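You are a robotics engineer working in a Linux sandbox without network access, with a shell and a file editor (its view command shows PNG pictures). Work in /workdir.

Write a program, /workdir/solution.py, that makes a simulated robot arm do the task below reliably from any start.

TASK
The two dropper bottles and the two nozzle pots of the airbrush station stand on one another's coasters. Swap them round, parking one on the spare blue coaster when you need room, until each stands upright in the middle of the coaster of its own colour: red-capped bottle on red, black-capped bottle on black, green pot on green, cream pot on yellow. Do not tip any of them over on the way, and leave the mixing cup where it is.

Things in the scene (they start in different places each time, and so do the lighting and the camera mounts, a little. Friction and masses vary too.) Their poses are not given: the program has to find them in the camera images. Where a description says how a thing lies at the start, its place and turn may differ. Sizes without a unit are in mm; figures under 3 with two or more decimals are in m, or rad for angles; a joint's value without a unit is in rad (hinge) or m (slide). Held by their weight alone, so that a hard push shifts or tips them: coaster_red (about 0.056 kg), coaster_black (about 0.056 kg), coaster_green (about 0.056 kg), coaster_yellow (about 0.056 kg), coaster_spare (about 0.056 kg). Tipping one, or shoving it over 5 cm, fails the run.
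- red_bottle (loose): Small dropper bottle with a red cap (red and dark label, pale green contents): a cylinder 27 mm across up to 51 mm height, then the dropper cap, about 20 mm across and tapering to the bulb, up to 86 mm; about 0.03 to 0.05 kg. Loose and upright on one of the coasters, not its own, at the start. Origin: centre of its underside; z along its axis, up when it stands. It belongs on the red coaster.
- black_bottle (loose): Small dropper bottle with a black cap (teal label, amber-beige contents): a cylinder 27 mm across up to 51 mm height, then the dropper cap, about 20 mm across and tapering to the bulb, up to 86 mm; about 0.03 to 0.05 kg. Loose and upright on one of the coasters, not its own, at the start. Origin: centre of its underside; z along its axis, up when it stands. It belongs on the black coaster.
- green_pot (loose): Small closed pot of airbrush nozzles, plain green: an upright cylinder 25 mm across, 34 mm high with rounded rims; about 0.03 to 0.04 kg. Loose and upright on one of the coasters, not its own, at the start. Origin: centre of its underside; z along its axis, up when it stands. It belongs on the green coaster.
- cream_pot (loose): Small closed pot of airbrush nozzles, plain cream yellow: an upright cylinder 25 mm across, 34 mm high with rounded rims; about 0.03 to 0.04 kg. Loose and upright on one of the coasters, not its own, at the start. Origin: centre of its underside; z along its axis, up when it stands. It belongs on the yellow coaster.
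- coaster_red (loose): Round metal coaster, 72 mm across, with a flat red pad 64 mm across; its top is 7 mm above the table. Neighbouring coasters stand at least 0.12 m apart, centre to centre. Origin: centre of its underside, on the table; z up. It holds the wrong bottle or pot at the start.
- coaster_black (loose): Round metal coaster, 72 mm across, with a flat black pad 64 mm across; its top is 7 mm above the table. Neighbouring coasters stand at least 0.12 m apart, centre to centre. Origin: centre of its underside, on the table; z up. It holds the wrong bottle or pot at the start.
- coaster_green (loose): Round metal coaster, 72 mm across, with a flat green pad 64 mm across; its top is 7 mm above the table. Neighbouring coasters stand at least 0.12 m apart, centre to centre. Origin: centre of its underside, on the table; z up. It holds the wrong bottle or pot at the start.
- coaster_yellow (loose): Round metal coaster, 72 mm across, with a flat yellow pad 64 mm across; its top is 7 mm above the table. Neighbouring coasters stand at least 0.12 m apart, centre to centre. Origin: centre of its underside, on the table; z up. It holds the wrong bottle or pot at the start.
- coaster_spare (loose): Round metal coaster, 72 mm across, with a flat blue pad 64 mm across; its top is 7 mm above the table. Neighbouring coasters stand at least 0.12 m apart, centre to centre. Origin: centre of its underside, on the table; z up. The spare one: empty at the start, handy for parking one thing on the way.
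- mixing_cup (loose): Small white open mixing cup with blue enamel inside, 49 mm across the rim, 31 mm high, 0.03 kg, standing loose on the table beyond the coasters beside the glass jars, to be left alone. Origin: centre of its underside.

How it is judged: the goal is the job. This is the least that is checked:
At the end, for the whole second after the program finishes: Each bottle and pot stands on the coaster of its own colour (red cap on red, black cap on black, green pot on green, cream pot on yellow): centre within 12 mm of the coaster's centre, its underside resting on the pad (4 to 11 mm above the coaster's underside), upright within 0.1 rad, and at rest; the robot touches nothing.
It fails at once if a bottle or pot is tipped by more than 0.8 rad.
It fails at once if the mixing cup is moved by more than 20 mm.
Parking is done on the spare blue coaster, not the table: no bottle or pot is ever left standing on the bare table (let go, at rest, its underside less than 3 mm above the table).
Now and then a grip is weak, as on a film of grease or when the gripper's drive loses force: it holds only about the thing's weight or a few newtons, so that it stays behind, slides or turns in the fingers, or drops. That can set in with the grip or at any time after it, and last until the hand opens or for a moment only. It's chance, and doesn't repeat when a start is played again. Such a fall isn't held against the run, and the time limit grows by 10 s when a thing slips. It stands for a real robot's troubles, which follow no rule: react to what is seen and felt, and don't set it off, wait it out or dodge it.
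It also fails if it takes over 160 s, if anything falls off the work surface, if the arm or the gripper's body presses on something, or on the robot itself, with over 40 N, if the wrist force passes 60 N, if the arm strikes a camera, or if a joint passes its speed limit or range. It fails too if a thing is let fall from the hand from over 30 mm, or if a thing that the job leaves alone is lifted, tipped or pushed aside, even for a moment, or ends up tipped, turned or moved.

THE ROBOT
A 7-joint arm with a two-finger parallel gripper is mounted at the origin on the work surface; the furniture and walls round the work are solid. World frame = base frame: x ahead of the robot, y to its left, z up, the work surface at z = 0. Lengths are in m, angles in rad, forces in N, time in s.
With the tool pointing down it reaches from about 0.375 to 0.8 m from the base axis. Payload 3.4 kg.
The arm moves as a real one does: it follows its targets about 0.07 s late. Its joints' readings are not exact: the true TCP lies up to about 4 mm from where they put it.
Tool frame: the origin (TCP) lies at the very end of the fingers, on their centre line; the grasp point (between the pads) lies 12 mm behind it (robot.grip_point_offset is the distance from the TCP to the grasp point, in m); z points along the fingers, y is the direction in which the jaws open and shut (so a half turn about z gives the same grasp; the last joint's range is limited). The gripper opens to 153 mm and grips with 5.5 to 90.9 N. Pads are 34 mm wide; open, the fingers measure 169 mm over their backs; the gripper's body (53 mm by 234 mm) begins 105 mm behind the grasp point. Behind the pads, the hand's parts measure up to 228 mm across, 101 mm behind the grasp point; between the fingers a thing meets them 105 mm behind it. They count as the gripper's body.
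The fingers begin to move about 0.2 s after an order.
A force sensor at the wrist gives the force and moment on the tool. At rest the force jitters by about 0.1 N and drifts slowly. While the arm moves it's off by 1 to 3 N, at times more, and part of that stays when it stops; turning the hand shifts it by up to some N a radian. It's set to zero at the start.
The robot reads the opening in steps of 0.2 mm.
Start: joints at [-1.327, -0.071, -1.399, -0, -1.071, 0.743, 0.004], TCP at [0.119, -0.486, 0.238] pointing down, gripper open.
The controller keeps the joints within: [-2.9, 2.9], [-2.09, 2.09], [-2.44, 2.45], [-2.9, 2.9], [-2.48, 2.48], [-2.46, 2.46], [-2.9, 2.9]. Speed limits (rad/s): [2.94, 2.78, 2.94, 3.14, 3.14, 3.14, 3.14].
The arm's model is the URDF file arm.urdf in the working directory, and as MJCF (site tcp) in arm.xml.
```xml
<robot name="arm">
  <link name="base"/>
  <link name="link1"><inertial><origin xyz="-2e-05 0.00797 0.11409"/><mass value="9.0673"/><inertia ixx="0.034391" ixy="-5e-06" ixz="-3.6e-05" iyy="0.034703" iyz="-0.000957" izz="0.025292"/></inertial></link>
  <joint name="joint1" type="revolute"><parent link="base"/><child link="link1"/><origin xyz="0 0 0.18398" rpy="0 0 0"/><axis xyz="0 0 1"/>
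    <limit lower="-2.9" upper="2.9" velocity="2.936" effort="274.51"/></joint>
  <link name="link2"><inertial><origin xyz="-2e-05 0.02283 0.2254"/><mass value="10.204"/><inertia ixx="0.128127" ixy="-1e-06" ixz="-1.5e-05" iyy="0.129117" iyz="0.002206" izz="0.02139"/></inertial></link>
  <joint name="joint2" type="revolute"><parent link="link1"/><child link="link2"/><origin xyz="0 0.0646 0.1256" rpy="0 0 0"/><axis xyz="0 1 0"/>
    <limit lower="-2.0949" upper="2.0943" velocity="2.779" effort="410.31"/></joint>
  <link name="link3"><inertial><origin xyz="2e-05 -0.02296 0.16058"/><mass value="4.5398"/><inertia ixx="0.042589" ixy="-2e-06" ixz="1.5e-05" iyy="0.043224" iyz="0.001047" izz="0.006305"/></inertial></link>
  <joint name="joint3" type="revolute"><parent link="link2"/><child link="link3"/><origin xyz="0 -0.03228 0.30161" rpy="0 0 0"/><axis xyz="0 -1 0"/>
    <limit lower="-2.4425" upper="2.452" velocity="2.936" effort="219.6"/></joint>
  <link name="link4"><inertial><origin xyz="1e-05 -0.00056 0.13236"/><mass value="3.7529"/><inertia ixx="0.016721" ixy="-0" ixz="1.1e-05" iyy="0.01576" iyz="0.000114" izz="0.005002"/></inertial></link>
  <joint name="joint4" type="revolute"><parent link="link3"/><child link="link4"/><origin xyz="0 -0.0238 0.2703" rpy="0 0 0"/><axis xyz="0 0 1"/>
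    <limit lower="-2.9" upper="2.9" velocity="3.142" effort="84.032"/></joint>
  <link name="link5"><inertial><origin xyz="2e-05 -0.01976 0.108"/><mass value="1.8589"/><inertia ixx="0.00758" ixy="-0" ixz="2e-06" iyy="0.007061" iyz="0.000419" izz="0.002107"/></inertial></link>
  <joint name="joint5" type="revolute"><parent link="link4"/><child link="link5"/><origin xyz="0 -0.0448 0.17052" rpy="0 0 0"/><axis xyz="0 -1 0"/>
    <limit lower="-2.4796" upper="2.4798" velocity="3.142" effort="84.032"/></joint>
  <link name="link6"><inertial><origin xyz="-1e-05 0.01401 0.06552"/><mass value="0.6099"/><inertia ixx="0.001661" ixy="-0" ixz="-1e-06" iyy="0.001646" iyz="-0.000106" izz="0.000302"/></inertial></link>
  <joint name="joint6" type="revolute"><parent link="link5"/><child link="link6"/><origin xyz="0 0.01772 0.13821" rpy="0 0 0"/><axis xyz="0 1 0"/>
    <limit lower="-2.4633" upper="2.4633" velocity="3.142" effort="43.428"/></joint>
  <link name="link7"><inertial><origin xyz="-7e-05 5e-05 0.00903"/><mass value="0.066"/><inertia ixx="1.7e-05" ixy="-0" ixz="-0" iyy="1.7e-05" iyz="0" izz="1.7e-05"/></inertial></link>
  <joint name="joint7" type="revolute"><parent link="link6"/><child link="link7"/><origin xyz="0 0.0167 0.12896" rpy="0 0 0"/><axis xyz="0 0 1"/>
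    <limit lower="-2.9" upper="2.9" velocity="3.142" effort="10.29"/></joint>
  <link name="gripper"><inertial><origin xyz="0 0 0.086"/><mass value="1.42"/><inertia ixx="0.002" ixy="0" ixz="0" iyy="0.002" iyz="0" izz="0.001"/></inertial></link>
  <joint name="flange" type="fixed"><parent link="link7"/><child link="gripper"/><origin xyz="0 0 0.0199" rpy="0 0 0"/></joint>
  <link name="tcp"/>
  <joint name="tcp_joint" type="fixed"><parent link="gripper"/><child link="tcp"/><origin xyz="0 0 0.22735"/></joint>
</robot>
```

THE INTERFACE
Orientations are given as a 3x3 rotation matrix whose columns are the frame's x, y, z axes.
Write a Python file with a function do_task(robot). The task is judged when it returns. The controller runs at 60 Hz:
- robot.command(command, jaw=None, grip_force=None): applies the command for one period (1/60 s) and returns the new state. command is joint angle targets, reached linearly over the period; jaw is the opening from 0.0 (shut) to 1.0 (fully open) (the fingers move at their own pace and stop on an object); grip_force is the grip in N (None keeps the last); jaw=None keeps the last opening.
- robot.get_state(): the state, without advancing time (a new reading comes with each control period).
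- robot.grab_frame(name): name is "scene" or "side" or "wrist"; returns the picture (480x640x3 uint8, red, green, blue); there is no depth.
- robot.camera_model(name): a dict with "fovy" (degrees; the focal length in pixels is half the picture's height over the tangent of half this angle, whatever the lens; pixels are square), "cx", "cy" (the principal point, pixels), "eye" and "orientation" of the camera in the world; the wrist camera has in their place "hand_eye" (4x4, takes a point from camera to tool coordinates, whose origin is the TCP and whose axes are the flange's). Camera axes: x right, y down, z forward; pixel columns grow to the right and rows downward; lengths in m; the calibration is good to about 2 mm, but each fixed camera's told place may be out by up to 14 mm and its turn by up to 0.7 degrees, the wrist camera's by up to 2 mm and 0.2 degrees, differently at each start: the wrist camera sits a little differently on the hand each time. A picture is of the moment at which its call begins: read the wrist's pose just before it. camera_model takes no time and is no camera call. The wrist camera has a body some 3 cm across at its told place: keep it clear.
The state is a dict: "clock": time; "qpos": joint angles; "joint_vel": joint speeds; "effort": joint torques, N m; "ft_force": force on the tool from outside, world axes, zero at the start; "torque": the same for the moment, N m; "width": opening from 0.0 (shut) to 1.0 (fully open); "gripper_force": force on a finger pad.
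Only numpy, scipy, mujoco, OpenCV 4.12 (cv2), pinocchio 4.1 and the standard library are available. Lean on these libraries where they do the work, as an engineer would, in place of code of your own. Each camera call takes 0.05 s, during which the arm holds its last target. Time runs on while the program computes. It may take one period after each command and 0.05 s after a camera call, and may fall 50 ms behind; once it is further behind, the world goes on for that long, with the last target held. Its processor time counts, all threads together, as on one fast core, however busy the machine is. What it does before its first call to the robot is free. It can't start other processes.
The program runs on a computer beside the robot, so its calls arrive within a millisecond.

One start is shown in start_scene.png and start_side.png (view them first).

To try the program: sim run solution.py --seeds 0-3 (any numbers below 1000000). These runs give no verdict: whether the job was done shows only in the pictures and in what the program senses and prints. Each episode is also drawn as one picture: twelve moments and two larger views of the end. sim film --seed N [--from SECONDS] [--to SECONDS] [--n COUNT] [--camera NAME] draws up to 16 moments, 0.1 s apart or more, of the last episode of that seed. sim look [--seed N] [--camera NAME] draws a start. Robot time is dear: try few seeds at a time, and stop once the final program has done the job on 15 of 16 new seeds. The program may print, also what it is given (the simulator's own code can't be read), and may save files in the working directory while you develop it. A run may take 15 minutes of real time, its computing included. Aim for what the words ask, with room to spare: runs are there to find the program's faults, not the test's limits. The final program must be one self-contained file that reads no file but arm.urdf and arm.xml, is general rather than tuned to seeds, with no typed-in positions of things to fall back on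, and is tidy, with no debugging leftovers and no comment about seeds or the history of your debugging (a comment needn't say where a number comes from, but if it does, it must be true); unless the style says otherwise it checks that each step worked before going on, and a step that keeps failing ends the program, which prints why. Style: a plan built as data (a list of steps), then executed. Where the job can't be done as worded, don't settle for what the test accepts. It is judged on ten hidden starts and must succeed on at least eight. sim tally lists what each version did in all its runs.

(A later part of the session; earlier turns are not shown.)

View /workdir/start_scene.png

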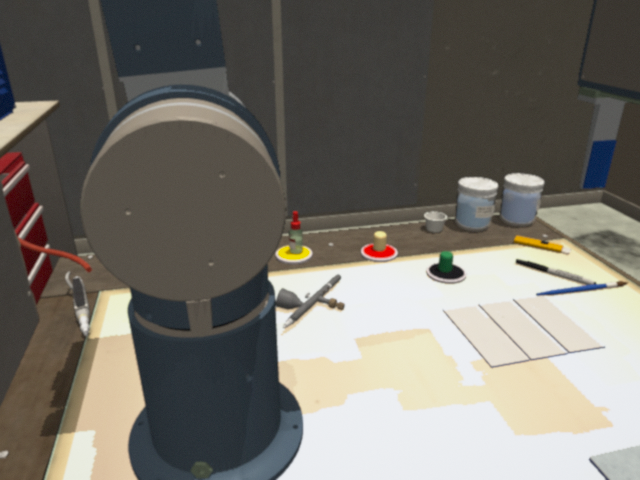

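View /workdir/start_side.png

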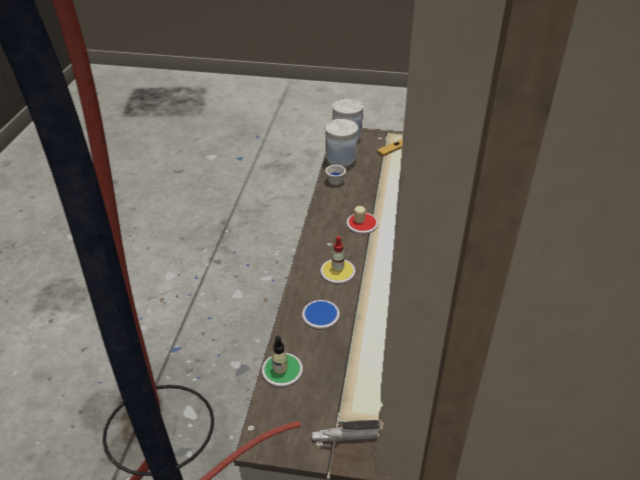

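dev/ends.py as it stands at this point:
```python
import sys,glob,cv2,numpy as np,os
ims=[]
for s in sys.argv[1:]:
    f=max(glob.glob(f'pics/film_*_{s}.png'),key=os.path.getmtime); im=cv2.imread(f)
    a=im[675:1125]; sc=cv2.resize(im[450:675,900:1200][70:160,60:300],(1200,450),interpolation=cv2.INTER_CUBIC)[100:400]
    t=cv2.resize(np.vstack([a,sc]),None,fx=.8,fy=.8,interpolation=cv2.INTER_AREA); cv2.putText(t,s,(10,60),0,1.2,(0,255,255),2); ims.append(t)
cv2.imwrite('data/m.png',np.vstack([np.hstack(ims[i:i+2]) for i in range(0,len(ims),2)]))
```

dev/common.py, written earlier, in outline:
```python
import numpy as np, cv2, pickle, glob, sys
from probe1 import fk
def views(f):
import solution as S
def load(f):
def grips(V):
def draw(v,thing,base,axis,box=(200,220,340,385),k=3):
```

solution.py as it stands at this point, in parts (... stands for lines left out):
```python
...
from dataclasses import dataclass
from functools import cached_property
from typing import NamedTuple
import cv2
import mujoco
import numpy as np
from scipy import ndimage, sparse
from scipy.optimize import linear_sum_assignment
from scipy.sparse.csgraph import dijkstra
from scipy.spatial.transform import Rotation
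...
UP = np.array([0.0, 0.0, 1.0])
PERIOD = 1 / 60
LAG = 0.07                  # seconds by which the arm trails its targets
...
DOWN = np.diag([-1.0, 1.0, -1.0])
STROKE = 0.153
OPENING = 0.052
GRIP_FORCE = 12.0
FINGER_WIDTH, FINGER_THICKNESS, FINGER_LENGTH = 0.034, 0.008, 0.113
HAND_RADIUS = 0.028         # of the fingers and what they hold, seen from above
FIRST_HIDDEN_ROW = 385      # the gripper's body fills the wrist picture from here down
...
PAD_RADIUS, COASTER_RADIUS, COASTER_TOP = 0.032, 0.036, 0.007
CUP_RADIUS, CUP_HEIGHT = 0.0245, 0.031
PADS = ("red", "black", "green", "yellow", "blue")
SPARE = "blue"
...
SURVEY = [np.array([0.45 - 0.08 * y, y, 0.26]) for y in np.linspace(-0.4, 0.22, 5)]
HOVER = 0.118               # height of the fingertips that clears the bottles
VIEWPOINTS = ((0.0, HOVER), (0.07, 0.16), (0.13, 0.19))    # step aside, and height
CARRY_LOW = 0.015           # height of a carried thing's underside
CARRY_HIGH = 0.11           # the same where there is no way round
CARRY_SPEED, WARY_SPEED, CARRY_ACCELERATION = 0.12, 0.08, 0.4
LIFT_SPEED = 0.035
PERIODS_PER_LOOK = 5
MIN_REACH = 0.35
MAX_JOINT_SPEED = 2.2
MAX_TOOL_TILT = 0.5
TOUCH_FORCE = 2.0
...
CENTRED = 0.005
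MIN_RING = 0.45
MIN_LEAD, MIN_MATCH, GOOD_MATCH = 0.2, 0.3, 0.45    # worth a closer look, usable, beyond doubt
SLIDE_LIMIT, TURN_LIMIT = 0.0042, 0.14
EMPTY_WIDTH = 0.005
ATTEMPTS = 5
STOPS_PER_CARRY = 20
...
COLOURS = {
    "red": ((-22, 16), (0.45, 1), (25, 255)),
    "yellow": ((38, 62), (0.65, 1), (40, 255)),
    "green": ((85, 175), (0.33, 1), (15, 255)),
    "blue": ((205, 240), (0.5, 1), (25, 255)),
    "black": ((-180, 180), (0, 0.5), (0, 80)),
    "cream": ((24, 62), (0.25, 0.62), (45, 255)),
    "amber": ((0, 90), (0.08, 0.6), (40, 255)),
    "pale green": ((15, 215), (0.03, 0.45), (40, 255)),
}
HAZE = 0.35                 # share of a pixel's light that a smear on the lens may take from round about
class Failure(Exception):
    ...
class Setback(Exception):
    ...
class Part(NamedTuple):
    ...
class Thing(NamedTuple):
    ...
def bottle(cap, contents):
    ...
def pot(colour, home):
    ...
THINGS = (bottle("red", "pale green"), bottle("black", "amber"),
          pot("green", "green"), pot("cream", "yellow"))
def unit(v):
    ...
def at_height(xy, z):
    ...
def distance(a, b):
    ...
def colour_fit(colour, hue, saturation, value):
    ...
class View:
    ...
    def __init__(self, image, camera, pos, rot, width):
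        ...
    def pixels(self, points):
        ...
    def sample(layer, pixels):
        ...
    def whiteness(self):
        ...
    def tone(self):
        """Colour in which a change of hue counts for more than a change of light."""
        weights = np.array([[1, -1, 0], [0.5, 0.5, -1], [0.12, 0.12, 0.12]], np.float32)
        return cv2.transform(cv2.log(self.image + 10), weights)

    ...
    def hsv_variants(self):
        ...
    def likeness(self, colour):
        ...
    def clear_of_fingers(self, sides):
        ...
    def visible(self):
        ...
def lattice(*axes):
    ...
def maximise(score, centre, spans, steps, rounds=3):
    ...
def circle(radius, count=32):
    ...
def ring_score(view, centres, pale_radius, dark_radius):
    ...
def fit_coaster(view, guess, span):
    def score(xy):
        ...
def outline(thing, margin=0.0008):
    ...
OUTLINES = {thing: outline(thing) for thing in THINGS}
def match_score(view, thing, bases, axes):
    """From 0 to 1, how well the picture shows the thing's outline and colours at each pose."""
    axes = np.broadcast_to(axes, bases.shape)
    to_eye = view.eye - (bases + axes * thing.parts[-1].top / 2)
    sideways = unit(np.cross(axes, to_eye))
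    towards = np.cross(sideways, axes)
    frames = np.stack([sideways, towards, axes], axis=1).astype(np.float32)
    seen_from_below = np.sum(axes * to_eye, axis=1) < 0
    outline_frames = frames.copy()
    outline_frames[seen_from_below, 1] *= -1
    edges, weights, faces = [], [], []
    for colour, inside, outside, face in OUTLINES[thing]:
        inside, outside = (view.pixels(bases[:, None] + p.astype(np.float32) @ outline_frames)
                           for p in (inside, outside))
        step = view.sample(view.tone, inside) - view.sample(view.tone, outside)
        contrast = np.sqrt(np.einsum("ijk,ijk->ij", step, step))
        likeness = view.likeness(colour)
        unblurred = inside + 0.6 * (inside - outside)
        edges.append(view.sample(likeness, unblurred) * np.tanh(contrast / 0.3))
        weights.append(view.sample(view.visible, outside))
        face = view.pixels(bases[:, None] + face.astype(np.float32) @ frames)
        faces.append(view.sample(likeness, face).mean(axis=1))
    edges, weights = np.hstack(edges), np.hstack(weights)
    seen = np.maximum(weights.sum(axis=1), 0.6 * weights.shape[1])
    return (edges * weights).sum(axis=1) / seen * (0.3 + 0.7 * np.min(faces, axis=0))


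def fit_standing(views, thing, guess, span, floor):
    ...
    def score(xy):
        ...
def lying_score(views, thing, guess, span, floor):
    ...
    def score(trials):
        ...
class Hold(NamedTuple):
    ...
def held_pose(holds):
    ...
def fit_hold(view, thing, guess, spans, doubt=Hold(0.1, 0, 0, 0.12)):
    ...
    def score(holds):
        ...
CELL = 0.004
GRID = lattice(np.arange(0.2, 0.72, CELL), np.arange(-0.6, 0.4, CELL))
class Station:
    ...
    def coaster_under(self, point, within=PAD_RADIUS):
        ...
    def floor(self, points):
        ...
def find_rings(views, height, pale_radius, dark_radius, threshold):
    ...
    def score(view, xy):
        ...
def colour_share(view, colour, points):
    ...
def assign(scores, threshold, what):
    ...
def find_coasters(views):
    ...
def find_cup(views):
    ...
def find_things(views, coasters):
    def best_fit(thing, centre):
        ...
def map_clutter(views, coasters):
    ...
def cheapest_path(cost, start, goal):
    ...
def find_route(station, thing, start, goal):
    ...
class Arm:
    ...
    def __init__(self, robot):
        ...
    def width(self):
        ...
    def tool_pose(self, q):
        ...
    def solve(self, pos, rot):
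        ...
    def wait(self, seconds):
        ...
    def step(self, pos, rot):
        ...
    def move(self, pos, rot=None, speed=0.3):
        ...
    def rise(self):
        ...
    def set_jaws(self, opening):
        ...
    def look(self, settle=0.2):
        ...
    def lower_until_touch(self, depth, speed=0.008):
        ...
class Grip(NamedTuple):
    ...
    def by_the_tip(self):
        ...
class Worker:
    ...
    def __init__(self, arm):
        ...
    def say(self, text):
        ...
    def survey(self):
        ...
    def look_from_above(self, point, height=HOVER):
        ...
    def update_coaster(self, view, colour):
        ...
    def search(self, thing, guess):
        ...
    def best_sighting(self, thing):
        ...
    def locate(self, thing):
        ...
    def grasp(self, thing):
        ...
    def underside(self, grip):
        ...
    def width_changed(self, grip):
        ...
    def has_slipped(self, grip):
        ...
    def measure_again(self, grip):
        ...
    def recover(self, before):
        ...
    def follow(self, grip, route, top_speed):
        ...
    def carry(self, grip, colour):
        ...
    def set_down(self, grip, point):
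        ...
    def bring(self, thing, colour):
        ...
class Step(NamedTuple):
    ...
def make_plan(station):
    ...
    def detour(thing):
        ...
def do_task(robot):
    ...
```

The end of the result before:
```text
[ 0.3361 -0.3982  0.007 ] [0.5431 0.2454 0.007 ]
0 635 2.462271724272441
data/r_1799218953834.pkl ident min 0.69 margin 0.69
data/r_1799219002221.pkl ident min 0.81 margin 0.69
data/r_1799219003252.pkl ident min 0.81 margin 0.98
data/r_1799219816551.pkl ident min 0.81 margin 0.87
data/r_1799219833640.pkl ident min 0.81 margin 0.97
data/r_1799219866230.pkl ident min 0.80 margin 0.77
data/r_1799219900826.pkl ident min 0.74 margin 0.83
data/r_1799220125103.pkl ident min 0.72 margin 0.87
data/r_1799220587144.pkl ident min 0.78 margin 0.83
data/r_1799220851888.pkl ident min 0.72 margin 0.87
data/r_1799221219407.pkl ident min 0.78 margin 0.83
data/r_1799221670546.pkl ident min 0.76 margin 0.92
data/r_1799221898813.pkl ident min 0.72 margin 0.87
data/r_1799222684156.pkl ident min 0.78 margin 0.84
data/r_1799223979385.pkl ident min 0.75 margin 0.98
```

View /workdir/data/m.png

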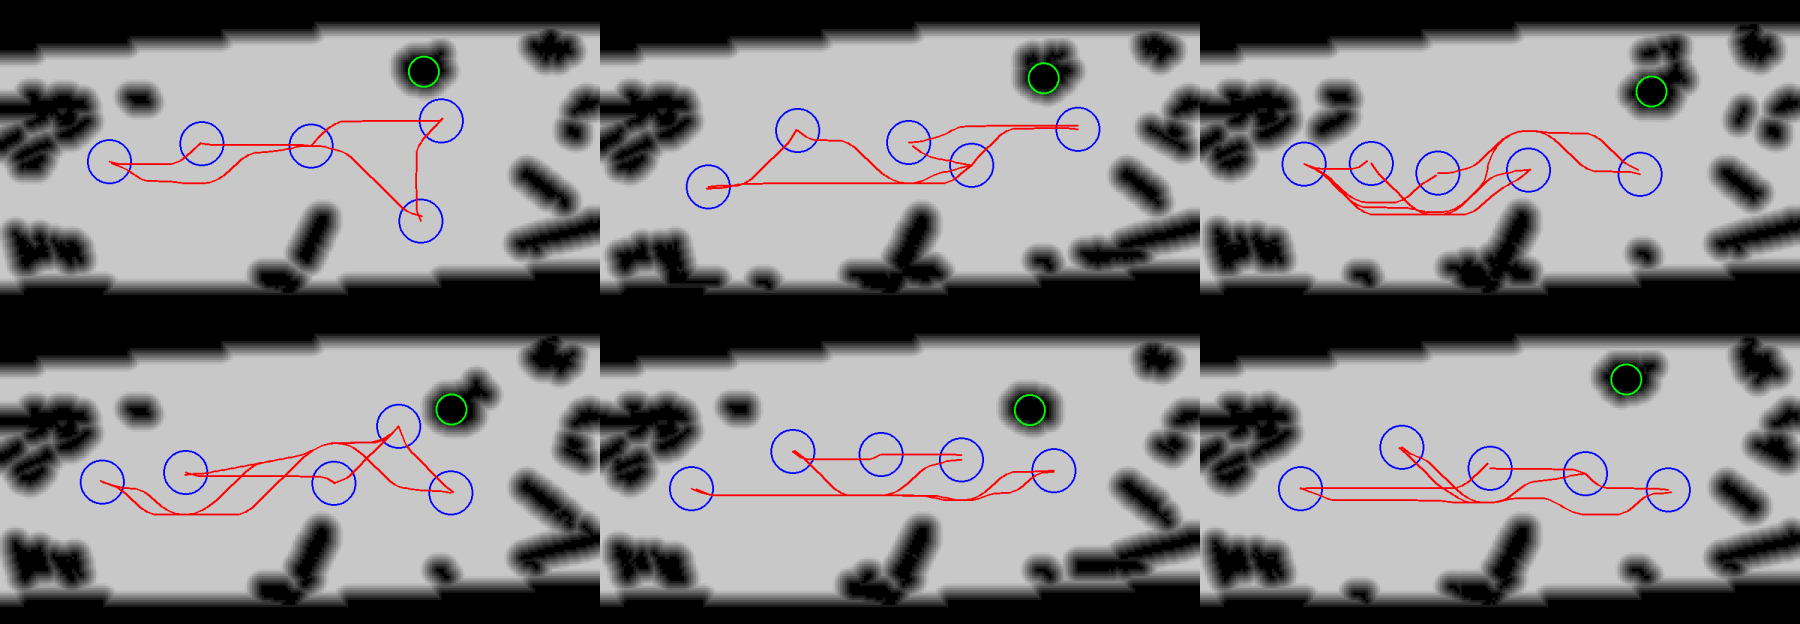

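```bash
cd /workdir; cat > dev/views.py <<'E'
"""Runs the solution with its first looks forced to the side viewpoints."""
import sys
sys.path.insert(0,'/workdir')
import solution as S
plain=S.Worker.best_sighting; ALL=S.VIEWPOINTS; n=[0]
def sighting(self,thing):
    n[0]+=1; S.VIEWPOINTS=ALL[1:] if n[0]<3 else ALL[2:] if n[0]<5 else ALL
    r=plain(self,thing); print('   match %.2f'%r[0]); return r
S.Worker.best_sighting=sighting
do_task=S.do_task
E
sim run dev/views.py --seeds 106 | grep -v 'check:\|move:\|park:' | tr '\n' ';' | sed 's/  */ /g'; echo; sim run solution.py --seeds 200-205 > data/g1.txt; grep -v 'check:\|move:\|park:\|stands on\|printed\|drawn' data/g1.txt; grep -B8 done data/g1.txt | grep -o '[0-9.]* mm off' | tr '\n' ' '; python dev/ends.py 200 201 202 203 204 205
```

View /workdir/data/m.png

```text
seed 106: ran (101.42 s, 0.28 s of it while the program computed); peaks (forces smoothed over 0.04 s; joint_speed as a share of its limit): {'wrist_N': 11.53, 'joint_speed': 0.28}; printed:; match 0.74; match 0.77; 18.2 s the red-capped bottle stands on the blue coaster, 0.6 mm off centre; match 0.70; match 0.48; 35.3 s the black-capped bottle stands on the black coaster, 0.5 mm off centre; match 0.79; 40.9 s the red-capped bottle has slid 1 mm and turned 0.00 rad in the fingers; match 0.65; 51.8 s the red-capped bottle stands on the red coaster, 1.7 mm off centre; match 0.87; match 0.88; 61.5 s the green pot stands on the blue coaster, 0.3 mm off centre; match 0.80; match 0.76; 70.3 s the cream pot stands on the yellow coaster, 0.6 mm off centre; match 0.89; match 0.51; 83.9 s the green pot has slid 8 mm and turned 0.00 rad in the fingers; 84.9 s the green pot has slid 6 mm and turned 0.39 rad in the fingers; 85.8 s the green pot has slid -7 mm and turned 0.00 rad in the fingers; 86.6 s the green pot has slid 13 mm and turned 0.00 rad in the fingers; 87.5 s the green pot has slid 13 mm and turned 0.00 rad in the fingers; 88.6 s the green pot has slid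 15 mm and turned 0.00 rad in the fingers; 89.7 s the green pot has slid 15 mm and turned 0.00 rad in the fingers; 90.8 s the green pot has slid 16 mm and turned 0.00 rad in the fingers; 92.0 s the green pot has slid 16 mm and turned 0.00 rad in the fingers; 93.1 s the green pot has slid 16 mm and turned 0.00 rad in the fingers; 94.0 s the green pot has slid 0 mm and turned 0.00 rad in the fingers; 94.5 s the green pot has slid 0 mm and turned 0.00 rad in the fingers; 95.0 s the green pot has slid -1 mm and turned 0.00 rad in the fingers; 95.6 s the green pot has slid 1 mm and turned 0.00 rad in the fingers; 96.4 s the green pot has slid 15 mm and turned 0.00 rad in the fingers; 97.5 s the green pot has slid 17 mm and turned 0.00 rad in the fingers; 98.4 s the green pot has slid -0 mm and turned 0.00 rad in the fingers; 99.0 s the green pot has slid -0 mm and turned 0.00 rad in the fingers; 99.5 s the green pot has slid -0 mm and turned 0.00 rad in the fingers; 100.1 s the green pot has slid -0 mm and turned 0.00 rad in the fingers; 100.1 s giving up: the green pot keeps slipping;seed 106 drawn, picture: /workdir/pics/film_32_106.png;1 run;
seed 200: ran (76.76 s, 0.51 s of it while the program computed)
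  peaks (forces smoothed over 0.04 s; joint_speed as a share of its limit): {'wrist_N': 10.76, 'joint_speed': 0.44}
     36.2 s  the cream pot has slid 9 mm and turned 0.00 rad in the fingers
     37.5 s  set the cream pot down to grip it afresh
     75.4 s  done
seed 201: ran (69.78 s, 0.51 s of it while the program computed)
  peaks (forces smoothed over 0.04 s; joint_speed as a share of its limit): {'wrist_N': 11.33, 'joint_speed': 0.4}
     68.4 s  done
seed 202: ran (81.42 s, 0.58 s of it while the program computed)
  peaks (forces smoothed over 0.04 s; joint_speed as a share of its limit): {'wrist_N': 11.06, 'joint_speed': 0.48}
     80.1 s  done
seed 203: ran (91.87 s, 0.52 s of it while the program computed)
  peaks (forces smoothed over 0.04 s; joint_speed as a share of its limit): {'wrist_N': 11.78, 'joint_speed': 0.42}
     90.5 s  done
seed 204: ran (67.47 s, 0.27 s of it while the program computed)
  peaks (forces smoothed over 0.04 s; joint_speed as a share of its limit): {'wrist_N': 11.62, 'joint_speed': 0.4}
     66.1 s  done
seed 205: ran (73.16 s, 0.53 s of it while the program computed)
  peaks (forces smoothed over 0.04 s; joint_speed as a share of its limit): {'wrist_N': 11.21, 'joint_speed': 0.49}
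     25.5 s  the black-capped bottle has slid 3 mm and turned 0.00 rad in the fingers
     71.8 s  done
6 run
0.2 mm off 1.6 mm off 1.1 mm off 0.4 mm off 0.5 mm off 1.3 mm off 1.5 mm off 0.7 mm off 0.2 mm off 0.5 mm off 0.5 mm off 1.7 mm off 0.6 mm off 1.6 mm off 0.9 mm off 0.6 mm off 0.5 mm off 1.0 mm off 1.4 mm off 1.5 mm off 1.3 mm off 1.7 mm off 1.4 mm off 0.2 mm off
```

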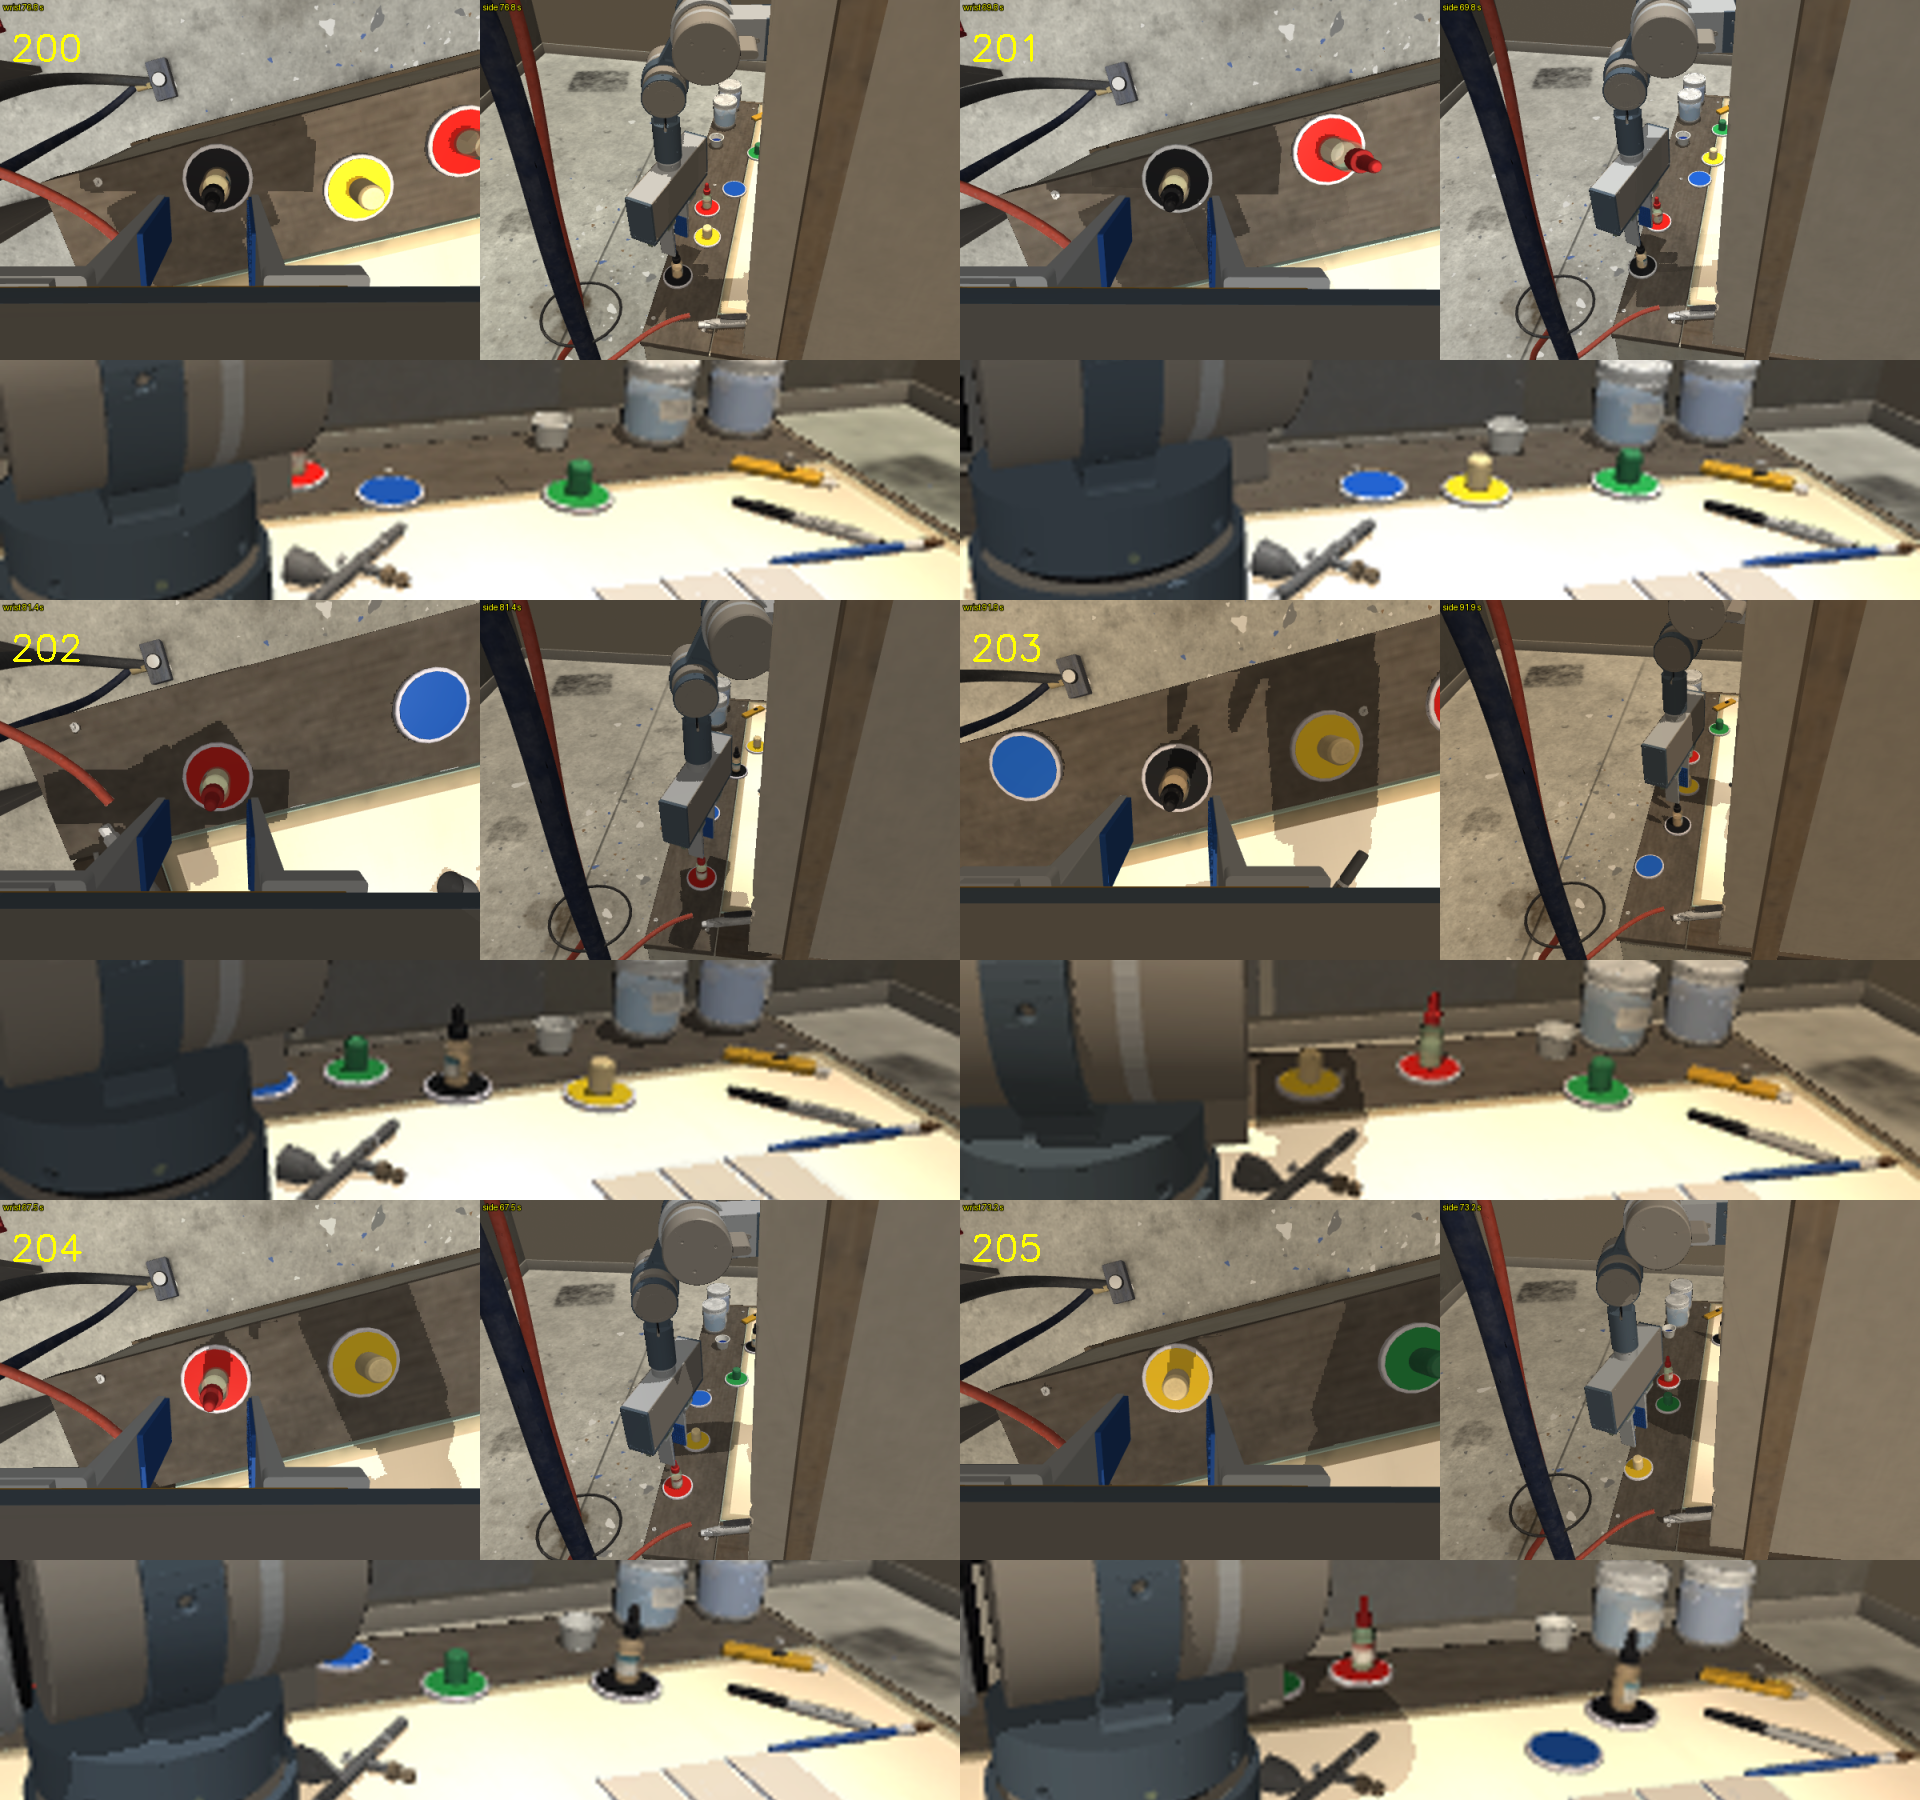

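```bash
cd /workdir; sim film --seed 106 --from 82.5 --to 90 --n 12 --camera wrist
```

```text
picture: /workdir/pics/part_0_106.png
```

View /workdir/pics/part_0_106.png

```bash
cd /workdir; sim tally; sed -n '/^class Grip/,/def bring/p' solution.py
```

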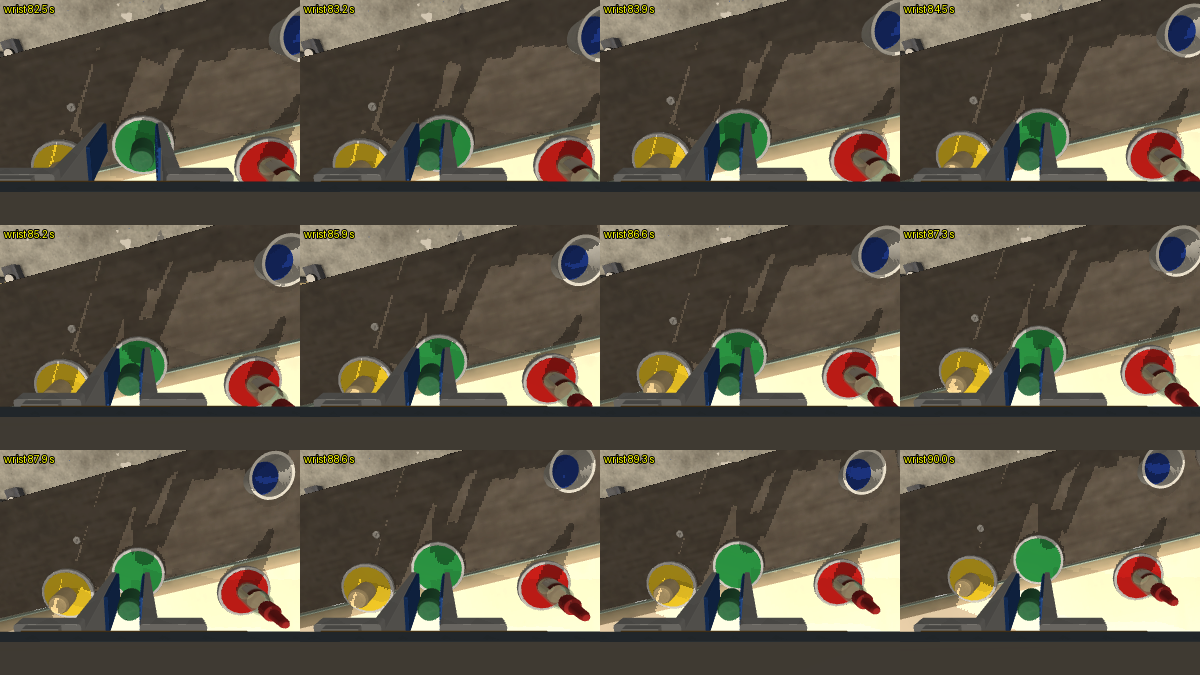

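```text
version 1, dev/probe0.py: 1 runs, on seeds 0; peak wrist force 0 N, highest fall 0 mm, largest shift of a thing to be left alone 0 mm
version 2, dev/probe1.py: 4 runs, on seeds 0-3; peak wrist force 1 N, highest fall 0 mm, largest shift of a thing to be left alone 0 mm
version 3, dev/rec.py: 1 runs, on seeds 0; peak wrist force 19 N, highest fall 0 mm, largest shift of a thing to be left alone 0 mm
version 4, dev/rec.py: 8 runs, on seeds 1-7,106; peak wrist force 24 N, highest fall 0 mm, largest shift of a thing to be left alone 0 mm
version 5, dev/inject.py: 2 runs, on seeds 8-9; peak wrist force 26 N, highest fall 9 mm, largest shift of a thing to be left alone 0 mm
version 6, dev/inject.py: 2 runs, on seeds 8-9; peak wrist force 11 N, highest fall 7 mm, largest shift of a thing to be left alone 6 mm
version 7, dev/inject.py: 2 runs, on seeds 9-10; peak wrist force 26 N, highest fall 7 mm, largest shift of a thing to be left alone 0 mm
version 8, dev/tilt.py: 1 runs, on seeds 11; peak wrist force 11 N, highest fall 0 mm, largest shift of a thing to be left alone 0 mm
version 9, solution.py: 10 runs, on seeds 100-109; peak wrist force 12 N, highest fall 0 mm, largest shift of a thing to be left alone 0 mm
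version 10, dev/views.py: 1 runs, on seeds 106; peak wrist force 12 N, highest fall 0 mm, largest shift of a thing to be left alone 0 mm
version 11, solution.py as it stands: 6 runs, on seeds 200-205; peak wrist force 12 N, highest fall 0 mm, largest shift of a thing to be left alone 0 mm
class Grip(NamedTuple):
    thing: Thing
    hold: Hold
    width: float

    @property
    def by_the_tip(self):
        """Whether the fingers have slid off its body, onto a bottle's cap or a pot's rim."""
        return self.width < 2 * self.thing.radius - 0.003


class Worker:
    """The skills that the steps of the plan are made of."""

    def __init__(self, arm):
        self.arm = arm
        self.station = None

    def say(self, text):
        print(f"{self.arm.state['clock']:5.1f} s  {text}")

    def survey(self):
        """Look the table over with the jaws shut, so that they hide little of it."""
        for shift in (0.0, -0.04, 0.04):
            views = []
            for pos in SURVEY:
                self.arm.move(pos + (shift / 2, shift, 0), DOWN)
                views.append(self.arm.look())
            try:
                coasters = find_coasters(views)
                self.station = Station(coasters, find_things(views, coasters), find_cup(views),
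                                       map_clutter(views, coasters))
                self.arm.set_jaws(OPENING)
                return
            except Setback as setback:
                self.say(setback)
        raise Failure("the survey of the table keeps failing")

    def look_from_above(self, point, height=HOVER):
        self.arm.rise()
        self.arm.set_jaws(OPENING)
        self.arm.move(at_height(point, height), DOWN)
        return self.arm.look()

    def update_coaster(self, view, colour):
        centre, quality = fit_coaster(view, self.station.coasters[colour], 0.03)
        if quality > MIN_RING:
            self.station.coasters[colour] = centre

    def search(self, thing, guess):
        """Find a thing that has slipped or strayed, from two places for the sake of depth."""
        station = self.station
        for span, height in ((0.04, 0.19), (0.1, 0.27)):
            views = [self.look_from_above(guess + (0, side * 0.05, 0), height) for side in (-1, 1)]
            base, standing = fit_standing(views, thing, guess, span, station.floor)
            lying = lying_score(views, thing, guess, span, station.floor)
            if lying > max(MIN_MATCH, 1.3 * standing):
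                raise Failure(f"the {thing.name} has fallen over")
            if standing > MIN_LEAD:
                station.things[thing] = base
                return
        raise Failure(f"the {thing.name} is lost")

    def best_sighting(self, thing):
        """Look at a thing from above, and from further along the table while the match is poor."""
        guess, sightings = self.station.things[thing], []
        for sidestep, height in VIEWPOINTS:
            view = self.look_from_above(guess - (0, np.copysign(sidestep, guess[1]), 0), height)
            base, quality = fit_standing([view], thing, guess, 0.02, self.station.floor)
            sightings.append((quality, base, view))
            if quality > GOOD_MATCH:
                break
        return max(sightings, key=lambda sighting: sighting[0])

    def locate(self, thing):
        """Measure where the thing stands, and the coaster under it."""
        quality, base, view = self.best_sighting(thing)
        if quality < MIN_MATCH:
            self.search(thing, self.station.things[thing])
            quality, base, view = self.best_sighting(thing)
        if quality < MIN_MATCH:
            raise Failure(f"the {thing.name} cannot be seen well enough")
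        self.station.things[thing] = base
        if colour := self.station.coaster_under(base):
            self.update_coaster(view, colour)
        return base

    def grasp(self, thing):
        """Close the jaws on a thing that has just been located."""
        arm, base = self.arm, self.station.things[thing]
        clear_of_coasters = COASTER_TOP + 0.006
        arm.move(at_height(base, HOVER))
        arm.move(at_height(base, max(base[2] + thing.grip_height, clear_of_coasters)), speed=0.1)
        arm.set_jaws(0)
        view = arm.look(0)
        on_coaster = self.station.coaster_under(base, PAD_RADIUS - thing.radius)
        missed = abs(arm.width - 2 * thing.radius) > 0.003
        if missed or (on_coaster and arm.state["gripper_force"] < GRIP_FORCE / 2):
            arm.set_jaws(OPENING)
            raise Setback(f"no firm grip on the {thing.name}")
        hold, _ = fit_hold(view, thing, Hold(0, 0, view.pos[2] - base[2]),
                           spans=Hold(0.01, 0.004, 0, 0.49), doubt=Hold(0, 0, 0, 0.2))
        return Grip(thing, hold, arm.width)

    def underside(self, grip):
        return self.arm.pos + self.arm.rot @ held_pose(grip.hold)[0]

    def width_changed(self, grip):
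        return abs(self.arm.width - grip.width) > 0.002

    def has_slipped(self, grip):
        """Whether the thing has moved in the fingers, by the jaws' width and by a picture."""
        if grip.by_the_tip:
            return self.width_changed(grip)
        hold, quality = fit_hold(self.arm.look(0), grip.thing, grip.hold, Hold(0, 0, 0.016, 0.21))
        return (self.width_changed(grip) or quality < MIN_MATCH
                or abs(hold.overhang - grip.hold.overhang) > SLIDE_LIMIT
                or abs(hold.tilt - grip.hold.tilt) > TURN_LIMIT)

    def measure_again(self, grip):
        """How the thing is held after a slip."""
        view, thing, old = self.arm.look(), grip.thing, grip.hold
        grip = grip._replace(width=self.arm.width)
        if grip.by_the_tip:
            # A picture tells too little now: take it to hang as low as it possibly can.
            return grip._replace(hold=Hold(old.x, old.y, thing.height))
        half_way = min(self.underside(grip)[2], thing.height) / 2
        hold, _ = fit_hold(view, thing, old._replace(overhang=old.overhang + half_way),
                           Hold(0.008, 0, half_way + 0.005, 0.63))
        return grip._replace(hold=hold)

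    def recover(self, before):
        """After a slip: the grip to carry on with, or a Setback if the thing must be picked up anew.

        The jaws are opened only over a coaster. Elsewhere the carry goes on with a
        lift, and the thing either comes along or stays behind.
        """
        arm, thing = self.arm, before.thing
        grip = self.measure_again(before)
        base = self.underside(grip)
        if grip.width < EMPTY_WIDTH:
            self.say(f"the {thing.name} has slipped out of the fingers")
            self.search(thing, base)
            raise Setback(f"found the {thing.name} again")
        turn = abs(grip.hold.tilt - before.hold.tilt)
        slide = grip.hold.overhang - before.hold.overhang
        how = "to its tip" if grip.by_the_tip else f"{slide * 1000:.0f} mm and turned {turn:.2f} rad"
        self.say(f"the {thing.name} has slid {how} in the fingers")
        if self.station.coaster_under(base, PAD_RADIUS - thing.radius):
            self.set_down(grip, base)
            raise Setback(f"set the {thing.name} down to grip it afresh")
        if turn > TURN_LIMIT:
            # Its foot may have caught on the table: bring the fingers back over it.
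            arm.move(at_height(base - arm.rot @ (grip.hold.x, grip.hold.y, 0), arm.pos[2]), speed=0.05)
        return grip

    def follow(self, grip, route, top_speed):
        """Move the thing along the route, watching it; stop and return False if it slips."""
        arm = self.arm
        points = at_height(route - route[0], 0.0) + arm.pos
        along = np.r_[0, np.cumsum(distance(points[1:], points[:-1]))]
        done, speed = 0.0, 0.0
        while not self.has_slipped(grip):
            if done >= along[-1]:
                return True
            for _ in range(PERIODS_PER_LOOK):
                braking = np.sqrt(2 * CARRY_ACCELERATION * max(along[-1] - done, 0))
                speed = min(top_speed, speed + CARRY_ACCELERATION * PERIOD, braking + 0.005)
                done += speed * PERIOD
                arm.step(np.array([np.interp(done, along, axis) for axis in points.T]), arm.rot)
                if self.width_changed(grip):
                    return False
        return False

    def carry(self, grip, colour):
        """Bring the thing over a coaster; return how it is held there."""
        arm, thing = self.arm, grip.thing
        for stops in range(STOPS_PER_CARRY):
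            base = self.underside(grip)
            route, height = find_route(self.station, thing, base, self.station.coasters[colour])
            lowest = base[2] - thing.radius * abs(np.sin(grip.hold.tilt))
            arm.move(arm.pos + UP * max(height - lowest, 0), speed=LIFT_SPEED)
            arm.wait(0.15)
            if self.follow(grip, route, WARY_SPEED if stops else CARRY_SPEED):
                return grip
            grip = self.recover(grip)
        raise Failure(f"the {thing.name} keeps slipping")

    def set_down(self, grip, point):
        """Stand the thing upright at a point on a coaster and let go."""
        arm, thing, tilt = self.arm, grip.thing, grip.hold.tilt
        righting = -np.clip(tilt, -MAX_TOOL_TILT, MAX_TOOL_TILT) if abs(tilt) > TURN_LIMIT else 0.0
        rot = DOWN @ Rotation.from_euler("y", righting).as_matrix()
        height = min(self.underside(grip)[2], CARRY_LOW)
        arm.move(at_height(point, height) - rot @ held_pose(grip.hold)[0], rot, speed=0.08)
        unknown = thing.height - thing.parts[0].top if grip.by_the_tip else 0.0
        arm.lower_until_touch(height - COASTER_TOP + unknown + 0.004)
        arm.set_jaws(OPENING)
        self.station.things[thing] = at_height(point, COASTER_TOP)

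    def bring(self, thing, colour):
```

```bash
cd /workdir; cat > dev/t22.py <<'E'
from common import *
for f in ('data/r_1799221219407.pkl','data/r_1799220851888.pkl'):
    V,L=load(f); co=S.find_coasters(V[:5]); cup=S.find_cup(V[:5]); print(f,'cup',cup)
    for k,c in co.items():
        r=[(v.t,*S.fit_coaster(v,c,.02)) for v in V[5:] if v.width>.04 and S.distance(v.pos,c)<.07]
        print('  ',k,' '.join(f'{t:.0f}s:({(p-c)[0]*1e3:.0f},{(p-c)[1]*1e3:.0f})' for t,p,q in r if q>.5))
    out=[]
    for v in V[5:]:
        if v.width>.04 and S.distance(v.pos,cup)<.17:
            xy,q=S.maximise(lambda xy:S.ring_score(v,S.at_height(xy,.031),.0235,.0275),cup[:2],[.012]*2,[.001]*2,1)
            if q>.6: out.append(f'{v.t:.0f}s:({(xy-cup[:2])[0]*1e3:.0f},{(xy-cup[:2])[1]*1e3:.0f})')
    print('   cup',*out)
E
python dev/t22.py
cat > dev/mk2.py <<'E'
from common import *
T=S.THINGS; hov=[]; hand=[]
INJ=('1799220587144','1799220125103','1799221219407','1799220851888','1799221898813','1799221670546','1799222684156')
for f in sorted(glob.glob('data/r_*.pkl')):
    d=pickle.load(open(f,'rb')); V,L=load(f); last=None
    for i,v in enumerate(V):
        if v.width>.04 and .11<v.pos[2]<.125:
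            z=.007 if S.fit_coaster(v,v.pos,.015)[1]>.6 else 0.
            F=[S.fit_standing([v],t,v.pos,.008,lambda xy:z) for t in T]; k=int(np.argmax([x[1] for x in F]))
            if F[k][1]>.45: hov.append((k,F[k][0],d['cam'],d['frames'][i]))
            v.__dict__.pop('hsv_variants',None); v._likeness={}
    if any(x in f for x in INJ): continue
    for i,v in enumerate(V): v.i=i
    for g in grips([v for v in V if v.pos[2]<.2]):
        v=g[0]; k=max(range(4),key=lambda k:S.fit_hold(v,T[k],S.Hold(0,0,v.pos[2]-.007),(.006,.004,0,0),(0,0,0,0))[1]-(abs(v.width-2*T[k].radius)>.0012))
        hand.append((k,d['cam'],[d['frames'][x.i] for x in [g[0],g[len(g)//2]]+g[-6::2]]))
pickle.dump((hov,hand),open('data/sets.pkl','wb')); print(len(hov),len(hand))
E
python dev/mk2.py
```

```bash
cd /workdir; cat > dev/t23.py <<'E'
from common import *
import types
from multiprocessing import Pool
hov,hand=pickle.load(open('data/sets.pkl','rb')); SRC=open('solution.py').read()
def variant(name):
    s=SRC
    for a,b in VAR[name]: assert a in s,a; s=s.replace(a,b)
    m=types.ModuleType('v'); sys.modules['v']=m; exec(s,m.__dict__); return m
def mkv(M,cam,fr,a):
    st,j=fr; im=np.zeros((480,640,3),np.float32); J=cv2.imdecode(j,1)[...,::-1].astype(np.float32)
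    im[:385]=(1-a)*J+a*cv2.resize(cv2.GaussianBlur(cv2.resize(J,(160,96),interpolation=cv2.INTER_AREA),(0,0),7),(640,385))
    if a: im+=np.random.default_rng(0).normal(0,2,im.shape)
    return M.View(np.clip(im,0,255).astype(np.uint8),cam,*fk(st['qpos']),st['width']*S.STROKE)
CLEAR=('cv2.log(self.image + 10), weights','cv2.log(np.maximum(self.image - 0.25 * cv2.stackBlur(self.image, (121, 121)), 0) + 10), weights')
VAR={'base':[], 'c.15':[('contrast / 0.3','contrast / 0.15')], 'c.2':[('contrast / 0.3','contrast / 0.2')],
 'clear':[CLEAR], 'clear.2':[CLEAR,('contrast / 0.3','contrast / 0.2')],
 'clear.2lum':[CLEAR,('contrast / 0.3','contrast / 0.2'),('[0.12, 0.12, 0.12]','[0.05, 0.05, 0.05]')],
 'clear.13lum':[CLEAR,('contrast / 0.3','contrast / 0.13'),('[0.12, 0.12, 0.12]','[0.05, 0.05, 0.05]')]}
def run(name):
    M=variant(name); T=M.THINGS; out=[]
    for a in (0,.4):
        R={k:[] for k in range(4)}; H={k:[] for k in range(4)}
        for k,b0,c,fr in hov:
            v=mkv(M,c,fr,a); xy=M.lattice(*[np.arange(-.02,.0201,.001)]*2).reshape(-1,2)
            sc=M.match_score(v,T[k],M.at_height(xy+b0[:2],b0[2]),M.UP); d=np.linalg.norm(xy,axis=1)
            R[k].append((sc[d<.002].max(),sc[d>.004].max()))
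        for k,c,frs in hand:
            vs=[mkv(M,c,fr,a) for fr in frs]
            h,_=M.fit_hold(vs[0],T[k],M.Hold(0,0,vs[0].pos[2]-.007),(.01,.004,0,.49),(0,0,0,.2))
            for v in vs[1:]:
                g,q=M.fit_hold(v,T[k],h,M.Hold(0,0,.016,.21)); H[k].append(abs(g.overhang-h.overhang)>.0042 or abs(g.tilt-h.tilt)>.14 or q<.3)
        out.append(f'{name:12s} haze {a}: '+' | '.join('true>=%.2f false<=%.2f gap %.2f alarms %d/%d'%(r[:,0].min(),r[:,1].max(),(r[:,0]-r[:,1]).min(),sum(H[k]),len(H[k])) for k,r in enumerate(map(np.array,R.values()))))
    return '\n'.join(out)
if __name__=='__main__':
    with Pool(4) as p: print('\n'.join(p.map(run,list(VAR))))
E
sleep 100; while pgrep -f dev/mk2.py >/dev/null; do sleep 3; done; python dev/t23.py
```

```text
data/r_1799221219407.pkl cup [ 0.605 -0.313  0.031]
   red 29s:(-1,-2) 36s:(-0,-3) 59s:(-1,-2) 67s:(-1,-1) 113s:(-1,-1)
   black 17s:(-1,-0) 92s:(-0,1) 112s:(0,0) 115s:(0,0)
   green 70s:(-0,0) 78s:(1,0) 102s:(-0,0) 117s:(-0,0)
   yellow 9s:(0,1) 18s:(0,-0) 49s:(-0,0) 116s:(-0,0)
   blue 28s:(0,0) 37s:(1,-2) 51s:(-0,-1) 60s:(0,-1) 90s:(-0,0) 104s:(-1,0)
   cup
data/r_1799220851888.pkl cup [ 0.554 -0.319  0.031]
   red 26s:(-1,-0) 35s:(0,0) 38s:(0,0)
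   black 9s:(-1,-0) 16s:(-1,-0)
   green 
   yellow 
   blue 17s:(-1,6) 18s:(-1,6) 25s:(-2,6)
   cup 9s:(-1,-1)
202 44
```

```text
base         haze 0: true>=0.65 false<=0.53 gap 0.27 alarms 0/68 | true>=0.47 false<=0.48 gap 0.19 alarms 4/32 | true>=0.70 false<=0.61 gap 0.19 alarms 0/48 | true>=0.51 false<=0.49 gap 0.19 alarms 0/28
base         haze 0.4: true>=0.19 false<=0.43 gap -0.05 alarms 0/68 | true>=0.33 false<=0.39 gap 0.09 alarms 4/32 | true>=0.37 false<=0.50 gap -0.07 alarms 0/48 | true>=0.34 false<=0.45 gap 0.11 alarms 0/28
c.15         haze 0: true>=0.79 false<=0.66 gap 0.21 alarms 2/68 | true>=0.70 false<=0.64 gap 0.20 alarms 8/32 | true>=0.89 false<=0.77 gap 0.18 alarms 0/48 | true>=0.73 false<=0.60 gap 0.25 alarms 0/28
c.15         haze 0.4: true>=0.26 false<=0.58 gap -0.08 alarms 2/68 | true>=0.55 false<=0.61 gap 0.15 alarms 4/32 | true>=0.62 false<=0.66 gap 0.04 alarms 0/48 | true>=0.56 false<=0.56 gap 0.17 alarms 0/28
c.2          haze 0: true>=0.74 false<=0.61 gap 0.24 alarms 4/68 | true>=0.60 false<=0.57 gap 0.20 alarms 4/32 | true>=0.83 false<=0.70 gap 0.20 alarms 0/48 | true>=0.65 false<=0.55 gap 0.23 alarms 0/28
c.2          haze 0.4: true>=0.23 false<=0.52 gap -0.07 alarms 0/68 | true>=0.45 false<=0.52 gap 0.13 alarms 4/32 | true>=0.51 false<=0.59 gap -0.00 alarms 0/48 | true>=0.47 false<=0.52 gap 0.15 alarms 0/28
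clear        haze 0: true>=0.74 false<=0.59 gap 0.24 alarms 4/68 | true>=0.57 false<=0.59 gap 0.19 alarms 4/32 | true>=0.81 false<=0.72 gap 0.21 alarms 0/48 | true>=0.61 false<=0.52 gap 0.23 alarms 0/28
clear        haze 0.4: true>=0.22 false<=0.48 gap -0.06 alarms 0/68 | true>=0.41 false<=0.47 gap 0.12 alarms 4/32 | true>=0.52 false<=0.57 gap 0.03 alarms 0/48 | true>=0.43 false<=0.49 gap 0.13 alarms 0/28
clear.2      haze 0: true>=0.80 false<=0.67 gap 0.22 alarms 2/68 | true>=0.70 false<=0.66 gap 0.19 alarms 8/32 | true>=0.90 false<=0.81 gap 0.17 alarms 0/48 | true>=0.74 false<=0.59 gap 0.25 alarms 0/28
clear.2      haze 0.4: true>=0.25 false<=0.57 gap -0.08 alarms 2/68 | true>=0.54 false<=0.60 gap 0.15 alarms 4/32 | true>=0.67 false<=0.67 gap 0.09 alarms 0/48 | true>=0.57 false<=0.55 gap 0.17 alarms 0/28
clear.2lum   haze 0: true>=0.76 false<=0.64 gap 0.24 alarms 2/68 | true>=0.54 false<=0.63 gap 0.16 alarms 4/32 | true>=0.87 false<=0.79 gap 0.18 alarms 0/48 | true>=0.64 false<=0.55 gap 0.23 alarms 0/28
clear.2lum   haze 0.4: true>=0.25 false<=0.55 gap -0.08 alarms 2/68 | true>=0.40 false<=0.57 gap 0.10 alarms 4/32 | true>=0.67 false<=0.63 gap 0.09 alarms 0/48 | true>=0.48 false<=0.53 gap 0.12 alarms 0/28
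clear.13lum  haze 0: true>=0.82 false<=0.70 gap 0.21 alarms 2/68 | true>=0.68 false<=0.70 gap 0.16 alarms 8/32 | true>=0.93 false<=0.89 gap 0.10 alarms 0/48 | true>=0.79 false<=0.62 gap 0.27 alarms 0/28
clear.13lum  haze 0.4: true>=0.27 false<=0.64 gap -0.10 alarms 0/68 | true>=0.54 false<=0.69 gap 0.11 alarms 4/32 | true>=0.79 false<=0.74 gap 0.12 alarms 0/48 | true>=0.66 false<=0.63 gap 0.15 alarms 0/28
```

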